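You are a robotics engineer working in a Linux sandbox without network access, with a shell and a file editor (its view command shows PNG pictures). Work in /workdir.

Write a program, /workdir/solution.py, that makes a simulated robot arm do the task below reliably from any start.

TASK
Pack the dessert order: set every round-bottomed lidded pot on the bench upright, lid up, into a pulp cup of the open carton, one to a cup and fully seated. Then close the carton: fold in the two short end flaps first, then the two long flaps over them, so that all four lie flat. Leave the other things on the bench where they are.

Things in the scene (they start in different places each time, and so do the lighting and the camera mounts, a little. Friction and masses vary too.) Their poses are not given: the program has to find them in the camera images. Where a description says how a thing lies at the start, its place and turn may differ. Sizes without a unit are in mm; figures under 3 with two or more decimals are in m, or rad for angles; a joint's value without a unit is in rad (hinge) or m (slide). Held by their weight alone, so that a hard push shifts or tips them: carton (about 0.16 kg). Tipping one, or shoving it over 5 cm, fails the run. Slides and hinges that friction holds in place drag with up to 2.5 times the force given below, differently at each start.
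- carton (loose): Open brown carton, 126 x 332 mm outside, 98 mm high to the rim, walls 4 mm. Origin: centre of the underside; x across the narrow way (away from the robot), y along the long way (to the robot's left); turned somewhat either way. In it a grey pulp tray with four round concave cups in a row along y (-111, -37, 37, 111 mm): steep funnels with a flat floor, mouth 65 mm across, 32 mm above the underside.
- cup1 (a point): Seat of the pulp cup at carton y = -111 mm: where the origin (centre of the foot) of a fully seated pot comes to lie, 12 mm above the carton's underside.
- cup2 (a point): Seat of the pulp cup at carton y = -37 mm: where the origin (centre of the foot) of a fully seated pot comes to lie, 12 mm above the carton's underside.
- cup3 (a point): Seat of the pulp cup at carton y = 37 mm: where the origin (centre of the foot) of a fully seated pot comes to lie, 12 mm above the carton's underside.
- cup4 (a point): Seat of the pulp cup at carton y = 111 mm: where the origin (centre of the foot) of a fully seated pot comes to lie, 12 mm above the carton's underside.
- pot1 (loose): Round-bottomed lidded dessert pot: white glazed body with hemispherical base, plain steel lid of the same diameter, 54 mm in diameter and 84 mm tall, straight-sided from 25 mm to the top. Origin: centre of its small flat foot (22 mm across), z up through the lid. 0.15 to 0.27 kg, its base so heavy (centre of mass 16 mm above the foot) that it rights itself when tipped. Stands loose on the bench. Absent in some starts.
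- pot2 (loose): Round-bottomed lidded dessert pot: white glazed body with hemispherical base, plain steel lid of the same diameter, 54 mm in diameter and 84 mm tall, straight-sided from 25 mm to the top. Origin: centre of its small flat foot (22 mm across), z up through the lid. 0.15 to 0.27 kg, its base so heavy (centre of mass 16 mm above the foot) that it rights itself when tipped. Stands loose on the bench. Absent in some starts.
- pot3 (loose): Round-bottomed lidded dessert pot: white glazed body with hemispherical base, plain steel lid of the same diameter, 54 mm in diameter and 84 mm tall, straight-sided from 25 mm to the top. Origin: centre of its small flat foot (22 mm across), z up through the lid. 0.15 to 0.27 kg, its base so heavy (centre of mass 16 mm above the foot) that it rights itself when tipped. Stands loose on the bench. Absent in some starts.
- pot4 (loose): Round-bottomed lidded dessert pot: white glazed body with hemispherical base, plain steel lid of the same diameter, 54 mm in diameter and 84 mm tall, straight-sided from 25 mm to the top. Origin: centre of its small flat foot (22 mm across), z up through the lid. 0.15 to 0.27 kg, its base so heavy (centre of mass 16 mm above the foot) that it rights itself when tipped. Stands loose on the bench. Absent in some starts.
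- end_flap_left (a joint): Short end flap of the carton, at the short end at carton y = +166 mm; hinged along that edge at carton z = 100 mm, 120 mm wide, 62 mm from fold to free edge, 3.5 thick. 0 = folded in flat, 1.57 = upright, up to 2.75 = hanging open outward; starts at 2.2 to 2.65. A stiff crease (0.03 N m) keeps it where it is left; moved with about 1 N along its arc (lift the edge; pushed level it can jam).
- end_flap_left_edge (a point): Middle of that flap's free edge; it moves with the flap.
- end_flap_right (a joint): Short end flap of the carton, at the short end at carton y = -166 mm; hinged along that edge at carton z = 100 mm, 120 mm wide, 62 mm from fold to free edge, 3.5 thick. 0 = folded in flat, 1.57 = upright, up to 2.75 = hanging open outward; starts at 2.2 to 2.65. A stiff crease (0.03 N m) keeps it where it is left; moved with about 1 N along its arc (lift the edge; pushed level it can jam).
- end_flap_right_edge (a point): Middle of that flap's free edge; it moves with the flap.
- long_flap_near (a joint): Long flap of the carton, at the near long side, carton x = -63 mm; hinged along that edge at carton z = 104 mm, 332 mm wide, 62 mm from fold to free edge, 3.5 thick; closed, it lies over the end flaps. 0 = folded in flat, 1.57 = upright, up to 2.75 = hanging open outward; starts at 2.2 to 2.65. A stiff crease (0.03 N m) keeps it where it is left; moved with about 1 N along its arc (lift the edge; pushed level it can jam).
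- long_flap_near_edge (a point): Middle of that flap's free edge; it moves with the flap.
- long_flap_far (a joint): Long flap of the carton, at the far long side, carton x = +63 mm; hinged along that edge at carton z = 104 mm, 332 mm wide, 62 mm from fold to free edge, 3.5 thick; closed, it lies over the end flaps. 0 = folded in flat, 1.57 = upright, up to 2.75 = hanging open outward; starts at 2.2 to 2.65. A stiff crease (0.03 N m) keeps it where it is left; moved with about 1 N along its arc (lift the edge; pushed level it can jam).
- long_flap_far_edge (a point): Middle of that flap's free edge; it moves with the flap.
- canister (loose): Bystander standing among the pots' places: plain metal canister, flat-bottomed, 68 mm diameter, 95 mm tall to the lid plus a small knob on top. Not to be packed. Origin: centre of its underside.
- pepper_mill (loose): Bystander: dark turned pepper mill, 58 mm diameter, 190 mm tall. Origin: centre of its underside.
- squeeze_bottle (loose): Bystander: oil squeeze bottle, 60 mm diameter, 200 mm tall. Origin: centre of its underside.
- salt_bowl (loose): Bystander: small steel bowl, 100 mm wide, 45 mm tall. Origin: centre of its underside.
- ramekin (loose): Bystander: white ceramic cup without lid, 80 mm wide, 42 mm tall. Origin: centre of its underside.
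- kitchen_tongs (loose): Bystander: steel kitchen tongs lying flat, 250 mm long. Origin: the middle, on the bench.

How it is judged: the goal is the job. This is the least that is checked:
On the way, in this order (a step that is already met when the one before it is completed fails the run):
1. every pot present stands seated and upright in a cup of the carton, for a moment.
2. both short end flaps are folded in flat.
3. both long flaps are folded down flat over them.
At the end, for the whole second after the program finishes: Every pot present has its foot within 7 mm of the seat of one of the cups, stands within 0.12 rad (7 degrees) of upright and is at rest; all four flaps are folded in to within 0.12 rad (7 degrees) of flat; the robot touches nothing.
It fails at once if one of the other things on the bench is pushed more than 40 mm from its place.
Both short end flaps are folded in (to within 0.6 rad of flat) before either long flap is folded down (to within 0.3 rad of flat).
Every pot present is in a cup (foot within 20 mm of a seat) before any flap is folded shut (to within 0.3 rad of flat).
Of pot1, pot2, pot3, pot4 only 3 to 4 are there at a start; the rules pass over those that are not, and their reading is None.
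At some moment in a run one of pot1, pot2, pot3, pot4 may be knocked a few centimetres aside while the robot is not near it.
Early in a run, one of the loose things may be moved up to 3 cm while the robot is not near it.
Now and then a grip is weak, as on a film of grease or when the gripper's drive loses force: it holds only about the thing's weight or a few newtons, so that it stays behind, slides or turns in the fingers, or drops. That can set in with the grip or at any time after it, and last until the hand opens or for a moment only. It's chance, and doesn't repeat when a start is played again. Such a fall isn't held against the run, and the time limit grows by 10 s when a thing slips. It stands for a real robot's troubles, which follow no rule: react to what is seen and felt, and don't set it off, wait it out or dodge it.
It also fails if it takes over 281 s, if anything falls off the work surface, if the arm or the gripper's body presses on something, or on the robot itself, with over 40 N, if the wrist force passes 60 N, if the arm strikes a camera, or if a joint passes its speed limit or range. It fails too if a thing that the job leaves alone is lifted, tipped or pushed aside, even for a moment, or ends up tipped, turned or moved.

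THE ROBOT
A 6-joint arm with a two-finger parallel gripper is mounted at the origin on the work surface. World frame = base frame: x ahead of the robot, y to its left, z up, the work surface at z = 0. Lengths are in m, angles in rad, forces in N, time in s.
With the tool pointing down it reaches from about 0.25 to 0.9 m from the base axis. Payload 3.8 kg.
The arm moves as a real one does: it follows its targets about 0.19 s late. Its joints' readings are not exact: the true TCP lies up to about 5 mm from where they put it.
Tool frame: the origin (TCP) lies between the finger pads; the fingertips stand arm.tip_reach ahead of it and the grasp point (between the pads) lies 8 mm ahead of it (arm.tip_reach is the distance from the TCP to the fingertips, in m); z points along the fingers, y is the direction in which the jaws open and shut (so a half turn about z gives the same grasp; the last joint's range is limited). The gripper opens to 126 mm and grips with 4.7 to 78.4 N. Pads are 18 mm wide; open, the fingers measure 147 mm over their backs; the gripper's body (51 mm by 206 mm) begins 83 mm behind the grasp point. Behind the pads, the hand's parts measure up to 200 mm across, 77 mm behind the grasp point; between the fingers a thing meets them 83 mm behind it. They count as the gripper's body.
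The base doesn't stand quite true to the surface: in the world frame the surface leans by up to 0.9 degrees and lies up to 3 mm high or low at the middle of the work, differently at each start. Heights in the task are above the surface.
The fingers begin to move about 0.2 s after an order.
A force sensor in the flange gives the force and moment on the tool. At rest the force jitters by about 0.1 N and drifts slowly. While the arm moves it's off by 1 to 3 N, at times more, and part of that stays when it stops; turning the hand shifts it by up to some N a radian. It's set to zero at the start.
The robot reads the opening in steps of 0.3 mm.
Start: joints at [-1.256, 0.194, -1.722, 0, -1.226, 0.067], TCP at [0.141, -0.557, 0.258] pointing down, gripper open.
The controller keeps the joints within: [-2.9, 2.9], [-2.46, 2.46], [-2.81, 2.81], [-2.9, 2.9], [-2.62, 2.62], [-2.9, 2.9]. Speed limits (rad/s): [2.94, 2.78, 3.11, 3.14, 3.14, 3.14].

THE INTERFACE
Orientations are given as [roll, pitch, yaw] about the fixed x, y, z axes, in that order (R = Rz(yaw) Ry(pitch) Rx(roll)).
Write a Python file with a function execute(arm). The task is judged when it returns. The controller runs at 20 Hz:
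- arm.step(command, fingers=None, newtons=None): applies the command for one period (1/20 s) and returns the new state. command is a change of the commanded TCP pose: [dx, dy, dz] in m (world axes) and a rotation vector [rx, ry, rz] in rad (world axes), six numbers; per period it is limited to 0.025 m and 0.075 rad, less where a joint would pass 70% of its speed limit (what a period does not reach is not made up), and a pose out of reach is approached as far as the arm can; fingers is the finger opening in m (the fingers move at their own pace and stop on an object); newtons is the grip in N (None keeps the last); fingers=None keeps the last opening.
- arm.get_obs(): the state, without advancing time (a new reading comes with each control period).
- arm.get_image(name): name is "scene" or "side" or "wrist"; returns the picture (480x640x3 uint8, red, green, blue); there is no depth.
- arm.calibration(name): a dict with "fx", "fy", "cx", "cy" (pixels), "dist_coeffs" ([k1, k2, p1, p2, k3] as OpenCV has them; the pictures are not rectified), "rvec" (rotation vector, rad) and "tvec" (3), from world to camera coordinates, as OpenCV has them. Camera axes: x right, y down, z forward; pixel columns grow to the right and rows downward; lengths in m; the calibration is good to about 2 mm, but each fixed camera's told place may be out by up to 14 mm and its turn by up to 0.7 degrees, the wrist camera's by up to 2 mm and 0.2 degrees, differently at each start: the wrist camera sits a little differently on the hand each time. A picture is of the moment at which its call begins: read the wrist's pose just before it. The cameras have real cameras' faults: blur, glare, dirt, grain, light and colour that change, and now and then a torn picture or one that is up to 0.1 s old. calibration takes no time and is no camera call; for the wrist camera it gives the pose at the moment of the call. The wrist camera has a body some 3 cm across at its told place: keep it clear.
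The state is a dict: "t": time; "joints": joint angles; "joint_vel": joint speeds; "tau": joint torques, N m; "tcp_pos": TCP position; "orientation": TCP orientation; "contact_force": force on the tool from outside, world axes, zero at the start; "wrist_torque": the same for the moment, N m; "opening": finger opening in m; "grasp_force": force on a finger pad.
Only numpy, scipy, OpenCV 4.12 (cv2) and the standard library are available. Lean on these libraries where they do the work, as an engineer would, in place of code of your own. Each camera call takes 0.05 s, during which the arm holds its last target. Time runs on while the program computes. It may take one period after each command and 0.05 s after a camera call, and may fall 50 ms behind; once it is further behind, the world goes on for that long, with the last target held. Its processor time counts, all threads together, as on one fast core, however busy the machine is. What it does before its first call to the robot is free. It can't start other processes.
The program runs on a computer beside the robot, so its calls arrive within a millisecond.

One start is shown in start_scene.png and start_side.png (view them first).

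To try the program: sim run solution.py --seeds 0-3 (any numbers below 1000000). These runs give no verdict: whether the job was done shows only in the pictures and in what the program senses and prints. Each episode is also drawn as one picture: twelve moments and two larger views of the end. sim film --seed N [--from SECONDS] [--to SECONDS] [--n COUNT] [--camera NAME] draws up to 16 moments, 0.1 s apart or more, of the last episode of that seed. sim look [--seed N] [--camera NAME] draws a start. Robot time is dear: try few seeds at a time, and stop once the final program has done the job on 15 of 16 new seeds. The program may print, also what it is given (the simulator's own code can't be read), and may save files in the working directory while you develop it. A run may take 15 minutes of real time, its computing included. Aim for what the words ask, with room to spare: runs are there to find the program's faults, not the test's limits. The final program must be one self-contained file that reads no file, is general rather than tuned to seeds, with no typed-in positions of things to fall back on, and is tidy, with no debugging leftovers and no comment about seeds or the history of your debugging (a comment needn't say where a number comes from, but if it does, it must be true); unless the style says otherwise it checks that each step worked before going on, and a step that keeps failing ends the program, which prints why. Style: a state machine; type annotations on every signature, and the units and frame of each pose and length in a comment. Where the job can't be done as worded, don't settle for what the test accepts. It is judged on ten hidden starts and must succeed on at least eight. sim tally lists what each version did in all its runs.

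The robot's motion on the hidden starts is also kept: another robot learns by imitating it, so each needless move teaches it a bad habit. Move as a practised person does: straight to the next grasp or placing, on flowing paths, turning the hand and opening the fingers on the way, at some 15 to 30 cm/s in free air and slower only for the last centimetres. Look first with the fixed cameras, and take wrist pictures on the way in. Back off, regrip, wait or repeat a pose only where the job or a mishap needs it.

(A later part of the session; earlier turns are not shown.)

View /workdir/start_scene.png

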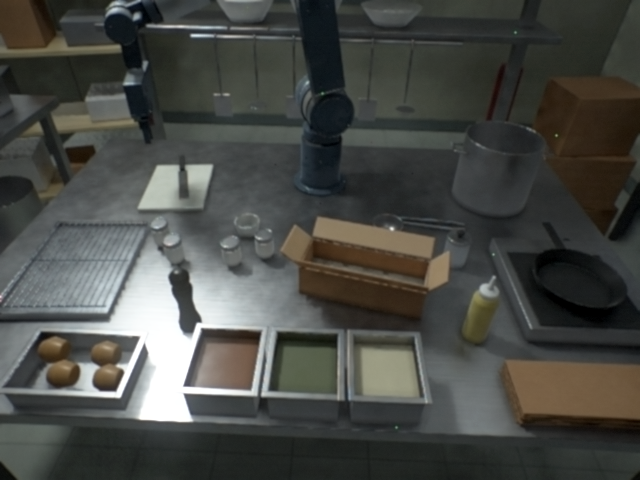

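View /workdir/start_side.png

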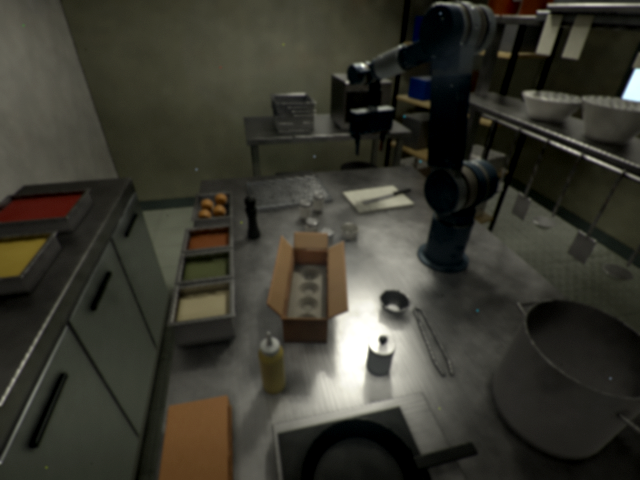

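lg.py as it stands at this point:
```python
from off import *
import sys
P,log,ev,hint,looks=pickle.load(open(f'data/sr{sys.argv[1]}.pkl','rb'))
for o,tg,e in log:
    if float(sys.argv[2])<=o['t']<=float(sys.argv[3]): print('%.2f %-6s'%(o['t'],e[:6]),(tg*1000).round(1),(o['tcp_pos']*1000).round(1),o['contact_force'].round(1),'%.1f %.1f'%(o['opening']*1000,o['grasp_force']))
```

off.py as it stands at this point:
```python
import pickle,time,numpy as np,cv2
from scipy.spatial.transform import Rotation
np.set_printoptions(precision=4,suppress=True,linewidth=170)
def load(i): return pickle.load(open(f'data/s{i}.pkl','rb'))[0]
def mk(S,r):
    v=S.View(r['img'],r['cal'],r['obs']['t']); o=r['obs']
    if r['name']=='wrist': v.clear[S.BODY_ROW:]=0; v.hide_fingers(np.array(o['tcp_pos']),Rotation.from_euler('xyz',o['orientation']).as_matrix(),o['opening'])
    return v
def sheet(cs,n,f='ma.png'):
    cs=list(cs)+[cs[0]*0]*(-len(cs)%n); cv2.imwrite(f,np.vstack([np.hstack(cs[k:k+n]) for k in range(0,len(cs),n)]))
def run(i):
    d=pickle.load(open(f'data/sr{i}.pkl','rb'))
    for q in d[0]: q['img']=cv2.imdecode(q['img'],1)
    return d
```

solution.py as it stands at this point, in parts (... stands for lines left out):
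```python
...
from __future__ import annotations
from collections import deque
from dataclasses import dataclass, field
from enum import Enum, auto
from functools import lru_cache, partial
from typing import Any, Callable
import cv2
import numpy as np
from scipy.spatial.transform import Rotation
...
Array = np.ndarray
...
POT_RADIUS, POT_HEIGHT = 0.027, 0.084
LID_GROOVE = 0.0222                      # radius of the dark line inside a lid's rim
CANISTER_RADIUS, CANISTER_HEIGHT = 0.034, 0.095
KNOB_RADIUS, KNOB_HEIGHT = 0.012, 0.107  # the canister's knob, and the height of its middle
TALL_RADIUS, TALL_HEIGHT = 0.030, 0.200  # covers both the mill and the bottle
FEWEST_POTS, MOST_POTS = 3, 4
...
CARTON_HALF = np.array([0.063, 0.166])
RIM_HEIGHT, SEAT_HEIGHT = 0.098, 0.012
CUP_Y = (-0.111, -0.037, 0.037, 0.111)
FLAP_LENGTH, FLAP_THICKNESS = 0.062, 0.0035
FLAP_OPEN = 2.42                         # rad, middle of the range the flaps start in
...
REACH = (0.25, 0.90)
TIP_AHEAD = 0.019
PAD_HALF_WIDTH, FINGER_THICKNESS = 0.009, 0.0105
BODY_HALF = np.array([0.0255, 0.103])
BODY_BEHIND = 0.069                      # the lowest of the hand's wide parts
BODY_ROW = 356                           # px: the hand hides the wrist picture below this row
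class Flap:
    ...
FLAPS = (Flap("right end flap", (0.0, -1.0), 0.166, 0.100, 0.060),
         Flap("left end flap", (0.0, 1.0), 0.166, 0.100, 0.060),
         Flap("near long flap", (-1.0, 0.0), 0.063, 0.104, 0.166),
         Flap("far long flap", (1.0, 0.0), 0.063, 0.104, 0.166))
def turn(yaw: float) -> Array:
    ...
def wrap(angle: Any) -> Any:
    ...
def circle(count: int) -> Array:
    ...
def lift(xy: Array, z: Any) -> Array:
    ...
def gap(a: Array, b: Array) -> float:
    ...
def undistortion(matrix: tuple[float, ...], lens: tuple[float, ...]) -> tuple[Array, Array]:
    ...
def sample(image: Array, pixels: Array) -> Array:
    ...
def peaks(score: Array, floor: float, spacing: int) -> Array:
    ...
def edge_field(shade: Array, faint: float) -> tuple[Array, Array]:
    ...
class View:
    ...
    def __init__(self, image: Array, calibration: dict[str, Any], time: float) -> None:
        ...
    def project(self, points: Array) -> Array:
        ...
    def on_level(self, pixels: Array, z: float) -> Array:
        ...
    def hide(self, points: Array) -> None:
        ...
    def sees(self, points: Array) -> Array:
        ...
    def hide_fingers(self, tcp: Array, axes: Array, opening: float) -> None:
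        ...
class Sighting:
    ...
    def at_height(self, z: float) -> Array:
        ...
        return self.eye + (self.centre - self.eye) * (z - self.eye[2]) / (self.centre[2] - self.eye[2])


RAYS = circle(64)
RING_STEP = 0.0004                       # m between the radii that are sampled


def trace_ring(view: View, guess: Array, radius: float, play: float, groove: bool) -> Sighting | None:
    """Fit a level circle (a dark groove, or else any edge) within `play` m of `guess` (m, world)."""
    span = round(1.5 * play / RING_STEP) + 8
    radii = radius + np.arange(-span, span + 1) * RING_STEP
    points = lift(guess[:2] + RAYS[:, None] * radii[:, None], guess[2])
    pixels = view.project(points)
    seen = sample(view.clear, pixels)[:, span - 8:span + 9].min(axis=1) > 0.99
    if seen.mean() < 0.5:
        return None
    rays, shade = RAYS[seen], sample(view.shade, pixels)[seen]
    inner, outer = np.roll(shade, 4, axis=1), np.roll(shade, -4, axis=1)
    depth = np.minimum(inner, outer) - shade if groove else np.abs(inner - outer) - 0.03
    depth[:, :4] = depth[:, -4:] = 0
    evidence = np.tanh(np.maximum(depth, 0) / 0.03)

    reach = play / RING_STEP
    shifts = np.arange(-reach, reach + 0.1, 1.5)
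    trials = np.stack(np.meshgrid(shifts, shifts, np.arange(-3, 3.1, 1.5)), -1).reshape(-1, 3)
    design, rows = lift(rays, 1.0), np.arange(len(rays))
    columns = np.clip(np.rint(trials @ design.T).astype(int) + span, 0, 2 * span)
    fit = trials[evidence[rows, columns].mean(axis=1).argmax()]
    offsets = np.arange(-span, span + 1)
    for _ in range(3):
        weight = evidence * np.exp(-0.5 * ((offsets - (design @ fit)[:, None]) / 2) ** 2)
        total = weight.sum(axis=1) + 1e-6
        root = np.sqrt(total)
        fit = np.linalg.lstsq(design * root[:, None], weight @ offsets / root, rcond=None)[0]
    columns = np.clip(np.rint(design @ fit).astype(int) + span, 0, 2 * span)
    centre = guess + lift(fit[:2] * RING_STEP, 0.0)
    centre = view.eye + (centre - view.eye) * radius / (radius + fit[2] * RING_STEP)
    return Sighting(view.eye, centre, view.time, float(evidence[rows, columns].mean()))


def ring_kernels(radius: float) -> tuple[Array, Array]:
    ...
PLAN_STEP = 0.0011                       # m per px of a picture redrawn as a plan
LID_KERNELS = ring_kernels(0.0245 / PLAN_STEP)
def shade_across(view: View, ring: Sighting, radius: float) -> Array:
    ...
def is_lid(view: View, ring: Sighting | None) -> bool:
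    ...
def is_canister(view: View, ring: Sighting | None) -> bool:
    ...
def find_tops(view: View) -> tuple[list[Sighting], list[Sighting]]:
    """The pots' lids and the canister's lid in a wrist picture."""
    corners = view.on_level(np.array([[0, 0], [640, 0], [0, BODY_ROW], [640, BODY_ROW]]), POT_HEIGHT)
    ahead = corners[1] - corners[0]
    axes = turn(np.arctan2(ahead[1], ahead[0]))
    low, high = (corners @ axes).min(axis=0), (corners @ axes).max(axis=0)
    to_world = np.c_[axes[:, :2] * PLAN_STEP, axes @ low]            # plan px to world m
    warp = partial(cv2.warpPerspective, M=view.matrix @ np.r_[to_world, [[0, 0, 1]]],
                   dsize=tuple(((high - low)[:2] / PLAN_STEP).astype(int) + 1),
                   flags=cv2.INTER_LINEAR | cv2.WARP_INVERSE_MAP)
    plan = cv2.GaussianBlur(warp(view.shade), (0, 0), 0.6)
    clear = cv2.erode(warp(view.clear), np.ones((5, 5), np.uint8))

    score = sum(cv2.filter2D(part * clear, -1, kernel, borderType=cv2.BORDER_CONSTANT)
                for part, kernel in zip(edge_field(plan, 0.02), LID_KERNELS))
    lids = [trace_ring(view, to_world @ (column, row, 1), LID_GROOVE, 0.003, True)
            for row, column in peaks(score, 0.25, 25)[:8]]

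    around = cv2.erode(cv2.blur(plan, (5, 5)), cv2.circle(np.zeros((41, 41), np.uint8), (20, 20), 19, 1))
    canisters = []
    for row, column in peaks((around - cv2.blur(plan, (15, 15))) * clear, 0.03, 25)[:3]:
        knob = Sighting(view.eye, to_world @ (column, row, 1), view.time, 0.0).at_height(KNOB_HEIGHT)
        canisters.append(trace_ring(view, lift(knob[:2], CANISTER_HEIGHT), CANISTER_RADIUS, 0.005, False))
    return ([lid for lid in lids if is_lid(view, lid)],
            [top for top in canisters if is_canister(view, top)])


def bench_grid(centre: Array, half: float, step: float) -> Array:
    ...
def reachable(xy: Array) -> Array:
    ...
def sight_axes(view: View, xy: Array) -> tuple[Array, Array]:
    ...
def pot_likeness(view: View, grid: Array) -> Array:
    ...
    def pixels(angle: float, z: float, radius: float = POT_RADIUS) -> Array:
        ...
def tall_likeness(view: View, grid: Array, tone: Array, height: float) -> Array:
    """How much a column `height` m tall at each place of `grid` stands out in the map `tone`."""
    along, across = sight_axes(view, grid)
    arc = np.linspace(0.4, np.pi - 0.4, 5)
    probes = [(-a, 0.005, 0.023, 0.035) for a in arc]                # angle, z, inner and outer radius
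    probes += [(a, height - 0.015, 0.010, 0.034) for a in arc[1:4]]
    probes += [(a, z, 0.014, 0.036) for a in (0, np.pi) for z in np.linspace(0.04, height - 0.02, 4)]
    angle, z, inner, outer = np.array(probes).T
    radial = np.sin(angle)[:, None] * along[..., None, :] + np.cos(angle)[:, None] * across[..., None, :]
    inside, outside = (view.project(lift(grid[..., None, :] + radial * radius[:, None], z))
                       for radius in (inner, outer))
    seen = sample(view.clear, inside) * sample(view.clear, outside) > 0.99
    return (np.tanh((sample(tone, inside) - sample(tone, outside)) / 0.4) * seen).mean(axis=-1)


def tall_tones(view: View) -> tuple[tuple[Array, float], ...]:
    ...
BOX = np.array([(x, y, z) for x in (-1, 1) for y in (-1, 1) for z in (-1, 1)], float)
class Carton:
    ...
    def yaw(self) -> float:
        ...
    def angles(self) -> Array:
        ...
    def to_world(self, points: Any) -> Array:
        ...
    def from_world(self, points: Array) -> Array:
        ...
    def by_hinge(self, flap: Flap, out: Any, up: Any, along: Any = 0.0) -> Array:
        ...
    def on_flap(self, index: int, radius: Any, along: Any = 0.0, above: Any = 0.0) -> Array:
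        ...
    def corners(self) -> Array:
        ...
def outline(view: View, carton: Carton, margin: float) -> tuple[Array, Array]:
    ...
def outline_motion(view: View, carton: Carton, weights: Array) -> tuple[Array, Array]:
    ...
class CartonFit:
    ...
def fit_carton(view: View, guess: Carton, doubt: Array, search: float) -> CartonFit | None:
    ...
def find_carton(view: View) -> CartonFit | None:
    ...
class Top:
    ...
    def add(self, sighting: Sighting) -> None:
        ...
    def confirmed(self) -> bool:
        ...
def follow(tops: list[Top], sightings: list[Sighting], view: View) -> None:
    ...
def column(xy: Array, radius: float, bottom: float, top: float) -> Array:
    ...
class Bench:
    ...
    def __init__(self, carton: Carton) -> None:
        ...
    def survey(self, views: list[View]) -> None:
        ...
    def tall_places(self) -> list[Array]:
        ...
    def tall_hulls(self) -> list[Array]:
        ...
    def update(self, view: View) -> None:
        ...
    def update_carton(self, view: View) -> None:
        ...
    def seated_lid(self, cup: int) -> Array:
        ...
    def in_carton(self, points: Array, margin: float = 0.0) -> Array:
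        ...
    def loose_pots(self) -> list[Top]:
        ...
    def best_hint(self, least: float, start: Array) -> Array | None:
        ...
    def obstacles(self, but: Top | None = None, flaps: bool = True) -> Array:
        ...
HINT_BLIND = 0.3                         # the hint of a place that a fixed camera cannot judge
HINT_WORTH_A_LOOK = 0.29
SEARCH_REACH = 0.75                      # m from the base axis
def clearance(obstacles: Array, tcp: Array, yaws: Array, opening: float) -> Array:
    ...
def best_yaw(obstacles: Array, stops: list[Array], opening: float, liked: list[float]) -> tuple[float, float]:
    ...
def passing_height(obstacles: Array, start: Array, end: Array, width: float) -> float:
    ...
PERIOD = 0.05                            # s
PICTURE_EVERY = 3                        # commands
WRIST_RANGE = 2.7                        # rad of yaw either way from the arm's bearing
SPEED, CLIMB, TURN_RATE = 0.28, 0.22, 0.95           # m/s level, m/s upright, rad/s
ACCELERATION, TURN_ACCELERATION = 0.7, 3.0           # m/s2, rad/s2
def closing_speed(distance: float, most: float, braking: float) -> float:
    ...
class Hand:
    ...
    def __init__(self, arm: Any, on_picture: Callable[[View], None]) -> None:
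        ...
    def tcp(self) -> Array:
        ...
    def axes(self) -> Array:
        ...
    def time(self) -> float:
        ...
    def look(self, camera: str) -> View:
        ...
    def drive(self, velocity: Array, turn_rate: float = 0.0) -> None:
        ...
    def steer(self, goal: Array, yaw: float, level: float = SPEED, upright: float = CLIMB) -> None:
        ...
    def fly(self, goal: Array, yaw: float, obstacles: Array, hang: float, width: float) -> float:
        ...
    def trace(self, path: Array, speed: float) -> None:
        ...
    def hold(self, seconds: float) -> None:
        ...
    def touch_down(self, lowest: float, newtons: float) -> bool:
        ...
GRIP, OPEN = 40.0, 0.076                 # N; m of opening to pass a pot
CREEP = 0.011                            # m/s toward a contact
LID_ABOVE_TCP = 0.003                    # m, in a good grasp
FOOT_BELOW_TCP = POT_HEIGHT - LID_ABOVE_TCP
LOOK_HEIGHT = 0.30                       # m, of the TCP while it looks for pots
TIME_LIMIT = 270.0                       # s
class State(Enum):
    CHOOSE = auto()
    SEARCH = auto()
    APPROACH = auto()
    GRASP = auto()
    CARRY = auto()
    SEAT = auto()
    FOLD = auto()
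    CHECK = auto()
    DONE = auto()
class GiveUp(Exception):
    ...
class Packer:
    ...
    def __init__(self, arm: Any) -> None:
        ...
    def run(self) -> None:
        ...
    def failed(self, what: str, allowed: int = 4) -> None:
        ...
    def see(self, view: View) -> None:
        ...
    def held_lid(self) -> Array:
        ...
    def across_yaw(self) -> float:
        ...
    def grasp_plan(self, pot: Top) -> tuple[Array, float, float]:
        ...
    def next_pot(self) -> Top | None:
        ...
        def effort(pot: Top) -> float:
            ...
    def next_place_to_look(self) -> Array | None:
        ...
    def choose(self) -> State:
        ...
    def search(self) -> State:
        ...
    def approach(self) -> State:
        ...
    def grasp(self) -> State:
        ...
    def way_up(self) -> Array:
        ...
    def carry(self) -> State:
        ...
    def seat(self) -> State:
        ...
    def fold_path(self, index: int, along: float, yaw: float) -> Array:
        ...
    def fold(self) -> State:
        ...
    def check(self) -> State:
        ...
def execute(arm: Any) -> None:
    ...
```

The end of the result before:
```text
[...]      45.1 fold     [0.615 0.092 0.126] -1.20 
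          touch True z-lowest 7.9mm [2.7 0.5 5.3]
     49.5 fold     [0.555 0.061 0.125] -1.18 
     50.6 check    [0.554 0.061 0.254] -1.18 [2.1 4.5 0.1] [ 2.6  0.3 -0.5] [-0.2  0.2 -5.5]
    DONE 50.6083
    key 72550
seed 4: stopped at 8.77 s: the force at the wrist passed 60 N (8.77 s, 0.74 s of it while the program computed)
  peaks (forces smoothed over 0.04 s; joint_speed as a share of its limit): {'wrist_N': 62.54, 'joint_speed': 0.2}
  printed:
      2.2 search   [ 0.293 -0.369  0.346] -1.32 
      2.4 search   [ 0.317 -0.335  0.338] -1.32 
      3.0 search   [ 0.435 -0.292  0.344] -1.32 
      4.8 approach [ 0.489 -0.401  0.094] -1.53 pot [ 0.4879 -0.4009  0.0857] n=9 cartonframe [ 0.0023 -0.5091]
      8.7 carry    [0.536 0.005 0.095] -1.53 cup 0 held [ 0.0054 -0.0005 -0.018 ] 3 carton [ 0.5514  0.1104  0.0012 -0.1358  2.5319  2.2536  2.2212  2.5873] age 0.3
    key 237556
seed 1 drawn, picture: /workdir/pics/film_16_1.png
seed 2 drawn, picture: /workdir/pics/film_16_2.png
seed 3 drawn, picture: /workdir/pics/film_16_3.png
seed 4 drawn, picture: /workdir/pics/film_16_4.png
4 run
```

```bash
cd /workdir; python3 lg.py 3 4.3 5.3; cat > t8.py <<'E'
from off import *
import solution as S
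ims=[]
for s,ts in ((4,(5.2,5.6,6,7,8,8.5)),(3,(4.5,4.7,4.9,5.1,11.7,11.9,12.1,12.3,29.7,29.9,30.1,30.3)),(2,(5,6,12,13,20,28))):
  P=run(s)[0]
  for t in ts:
    r=min(P,key=lambda p:abs(p['obs']['t']-t)); im=r['img'][180:390,215:445,::-1].copy(); im=cv2.resize(im,None,fx=1.35,fy=1.35)
    cv2.putText(im,'%d %.1f %s'%(s,r['obs']['t'],(r['held']*1000).round(0)),(2,14),0,.5,(0,0,255)); ims.append(im)
sheet(ims,6)
E
python3 t8.py
```

View /workdir/ma.png

```text
4.36 grasp  [ 405.  -481.2   79.5] [ 405.4 -481.9   82.9] [-0.3 -1.  -0.4] 76.0 0.0
4.41 grasp  [ 405.  -481.2   79.5] [ 405.4 -482.    82.1] [-0.5  0.  -0.3] 76.0 0.0
4.46 grasp  [ 405.  -481.2   79.5] [ 405.5 -482.1   81.7] [-1.1 -0.2  0.1] 71.1 0.0
4.56 grasp  [ 405.  -481.2   79.5] [ 405.6 -482.3   81.6] [-0.5  0.1  0.4] 53.3 40.1
4.61 carry  [ 405.  -481.2   81.6] [ 405.6 -482.3   81.5] [-0.6 -0.2  2.5] 53.3 40.0
4.66 carry  [ 405.  -481.2   89.4] [ 405.6 -482.3   81.5] [-0.9 -0.   2.4] 53.3 40.0
4.76 carry  [ 405.  -481.2  102. ] [ 405.6 -482.3   81.5] [-0.5 -0.   1. ] 53.6 16.8
4.81 carry  [ 405.  -481.2  112.5] [ 404.5 -481.1   82. ] [ 0.5  0.1 -3. ] 53.9 9.0
4.86 carry  [ 405.  -481.2  129. ] [ 402.5 -479.    85. ] [ 0.1  0.7 -3.8] 53.9 8.4
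4.96 carry  [ 405.  -481.2  145.5] [ 401.2 -477.6  101.6] [-0.9  0.6 -1.5] 45.5 0.0
5.01 approa [ 406.2 -479.5  156.1] [ 402.3 -478.8  112.6] [ 0.7 -0.3 -0.7] 35.4 0.0
5.06 approa [ 410.7 -473.4  170.7] [ 403.1 -479.7  124. ] [ 0.7 -0.6 -0.4] 32.0 0.0
5.16 approa [ 417.7 -463.8  183.2] [ 403.8 -480.   146.8] [ 0.3 -1.2  0. ] 30.2 0.0
5.21 approa [ 423.4 -456.2  190.1] [ 404.9 -478.9  156.7] [-1.6 -2.3 -0.8] 35.1 0.0
5.26 approa [ 433.5 -442.5  196.7] [ 407.2 -475.5  165.7] [ 0.5 -2.8 -0.1] 44.1 0.0
```

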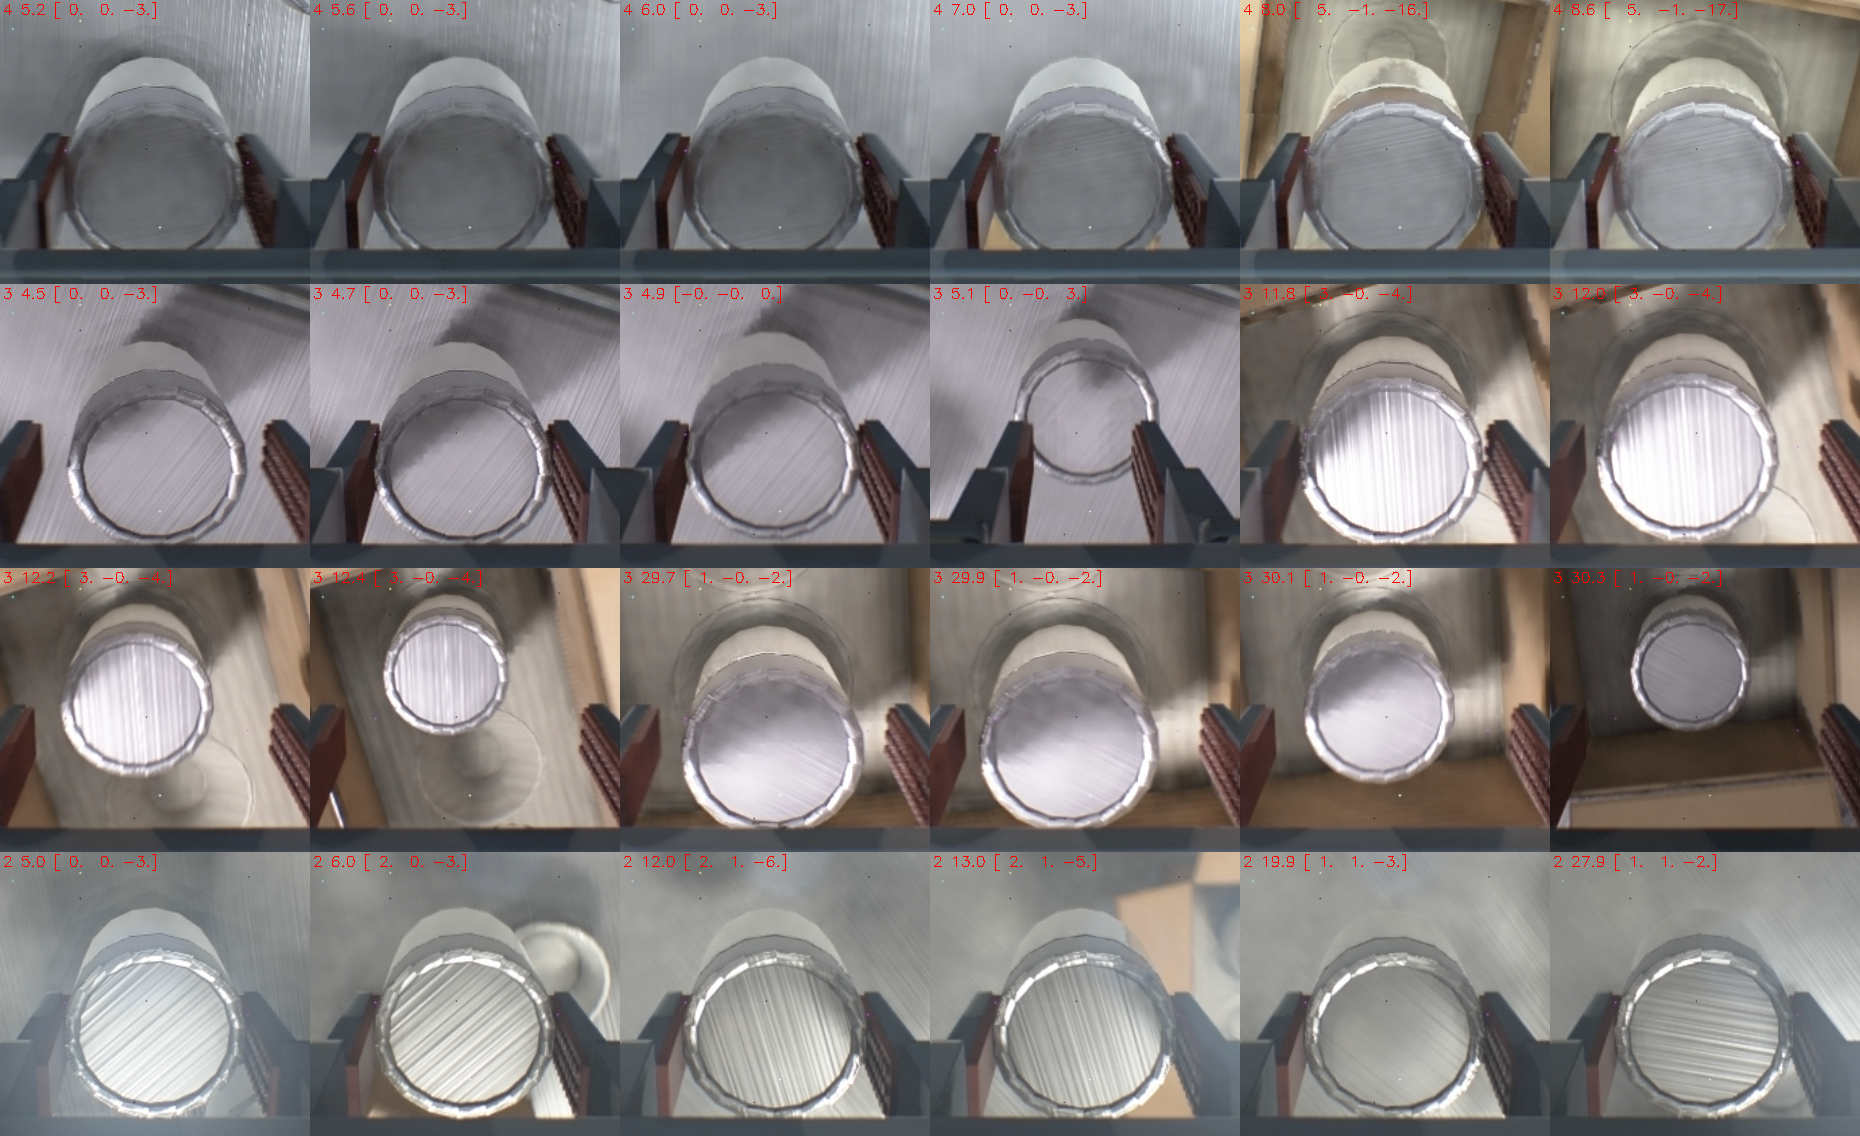

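```bash
cd /workdir; cat > t9.py <<'E'
from off import *
import solution as S, inspect
src=inspect.getsource(S.trace_ring)
def variant(tang,wb,we,step):
    s=src.replace("    inner, outer =",("    shade=cv2.blur(sample(view.shade,view.project(lift(guess[:2]+circle(192)[:,None]*radii[:,None],guess[2]))),(1,3))[::3][seen]\n" if tang else "")+"    inner, outer =")
    s=s.replace("    reach = play",f"""    if groove:
        b=np.tanh(np.maximum(shade-np.maximum(np.roll(shade,5,1),np.roll(shade,-5,1)),0)/.03); e=np.tanh(np.maximum(np.abs(inner-outer)-.03,0)/.05)
        both=evidence+{wb}*np.roll(b,-5,1)+{we}*np.roll(np.maximum(evidence,e),-11,1)+{step}*e
    else: both=evidence
    reach = play""").replace("trials[evidence[rows","trials[both[rows").replace("RING_STEP) + 8","RING_STEP) + 16")
    d=dict(S.__dict__); exec(s,d); return d['trace_ring']
data=[]
for sd in (1,2,3,4):
    P=run(sd)[0][2:]
    for k,r in enumerate(P):
        if k%2: continue
        v=S.View(r['img'],r['cal'],0); v.clear[S.BODY_ROW:]=0; o=r['obs']; ax=Rotation.from_euler('xyz',o['orientation']).as_matrix()
        if r['holding'] and o['grasp_force']>30: data.append(('held',v,o['tcp_pos']+ax@(0,0,-.002),o['tcp_pos']+ax@(0.001,0,-.002)))
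        elif not r['holding'] and k+8<len(P):
            v=mk(S,r)
            for c,n in P[k+8]['pots']:
                if n>6 and v.sees(S.lift(c[:2]+S.RAYS*.025,c[2])).mean()>.7 and r['tag']!='fold': data.append(('near' if v.eye[2]<.33 else 'far',v,c+(.001,-.001,0),c))
print(len(data))
for name,f in [('old',S.trace_ring)]+[(a,variant(*a)) for a in ((1,0,0,0),(1,.7,0,0),(1,.7,.5,0),(1,1,.5,.3),(0,.7,.5,0),(1,.5,1,.5))]:
    out=[]
    for kind in ('held','near','far'):
        R=[(f(v,g,S.LID_GROOVE,.003,True),t) for k,v,g,t in data if k==kind]; R=[(r,t) for r,t in R if r]
        dz=np.array([r.centre[2]-t[2] for r,t in R])*1000; sc=np.array([r.score for r,t in R]); dxy=np.array([S.gap(r.at_height(t[2]),t) for r,t in R])*1000
        ok=sc>.45
        out.append('%s n%d ok%.2f dz%.1f bad%.2f xy%.1f'%(kind,len(R),ok.mean(),np.median(dz[ok]),(abs(dz[ok])>8).mean(),np.percentile(dxy[ok],90)))
    print(name,' | '.join(out))
E
python3 t9.py
```

```text
179
old held n94 ok0.96 dz0.3 bad0.00 xy1.3 | near n19 ok1.00 dz0.3 bad0.05 xy2.5 | far n66 ok0.86 dz-0.5 bad0.12 xy2.8
(1, 0, 0, 0) held n94 ok0.96 dz0.3 bad0.00 xy1.3 | near n19 ok1.00 dz0.2 bad0.05 xy2.5 | far n66 ok0.86 dz-0.6 bad0.12 xy2.8
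(1, 0.7, 0, 0) held n94 ok0.95 dz0.3 bad0.00 xy1.3 | near n19 ok1.00 dz0.2 bad0.05 xy2.5 | far n66 ok0.82 dz-0.8 bad0.09 xy2.8
(1, 0.7, 0.5, 0) held n94 ok0.95 dz0.3 bad0.00 xy1.3 | near n19 ok1.00 dz0.2 bad0.05 xy2.5 | far n66 ok0.80 dz-0.8 bad0.11 xy2.8
(1, 1, 0.5, 0.3) held n94 ok0.95 dz0.3 bad0.00 xy1.3 | near n19 ok1.00 dz0.2 bad0.05 xy2.5 | far n66 ok0.82 dz-0.8 bad0.09 xy2.8
(0, 0.7, 0.5, 0) held n94 ok0.95 dz0.3 bad0.00 xy1.3 | near n19 ok1.00 dz0.3 bad0.05 xy2.5 | far n66 ok0.83 dz-0.8 bad0.09 xy2.8
(1, 0.5, 1, 0.5) held n94 ok0.95 dz0.3 bad0.00 xy1.3 | near n19 ok1.00 dz0.2 bad0.05 xy2.5 | far n66 ok0.82 dz-0.8 bad0.09 xy2.8
```

```bash
cd /workdir; cat > hm.py <<'E'
from off import *
import sys,solution as S
ims=[]
for s in sys.argv[1:]:
    P,log,ev,hint,looks=pickle.load(open(f'data/sr{s}.pkl','rb'))
    im=cv2.applyColorMap((hint.clip(0,.6)/.6*255).astype('u1'),cv2.COLORMAP_INFERNO); im[looks>=2]=im[looks>=2]//3+np.array([60,30,0],'u1')
    im[(looks<2)&(hint>S.HINT_WORTH_A_LOOK)]=(255,255,255)
    im=cv2.resize(im,None,fx=3.6,fy=3.6,interpolation=0); px=lambda p:(int((p[1]+.75)/.00602*3.6),int(p[0]/.00604*3.6))
    for o,t,e in log: cv2.circle(im,px(t),1,(0,255,0) if e=='search' else (0,0,255) if e=='carry' else (200,200,200),-1)
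    cv2.circle(im,px((0,0)),int(S.SEARCH_REACH/.006*3.6),(255,255,0)); C=S.Carton(P[-1]['carton'])
    cv2.polylines(im,[np.array([px(p) for p in C.to_world(S.lift(np.array([[-1,-1],[1,-1],[1,1],[-1,1]])*S.CARTON_HALF,0.))])],True,(0,200,255))
    cv2.putText(im,s,(5,25),0,1,(255,255,255));ims.append(im)
sheet(ims,2)
E
python3 hm.py 1 2 3 4
```

View /workdir/ma.png

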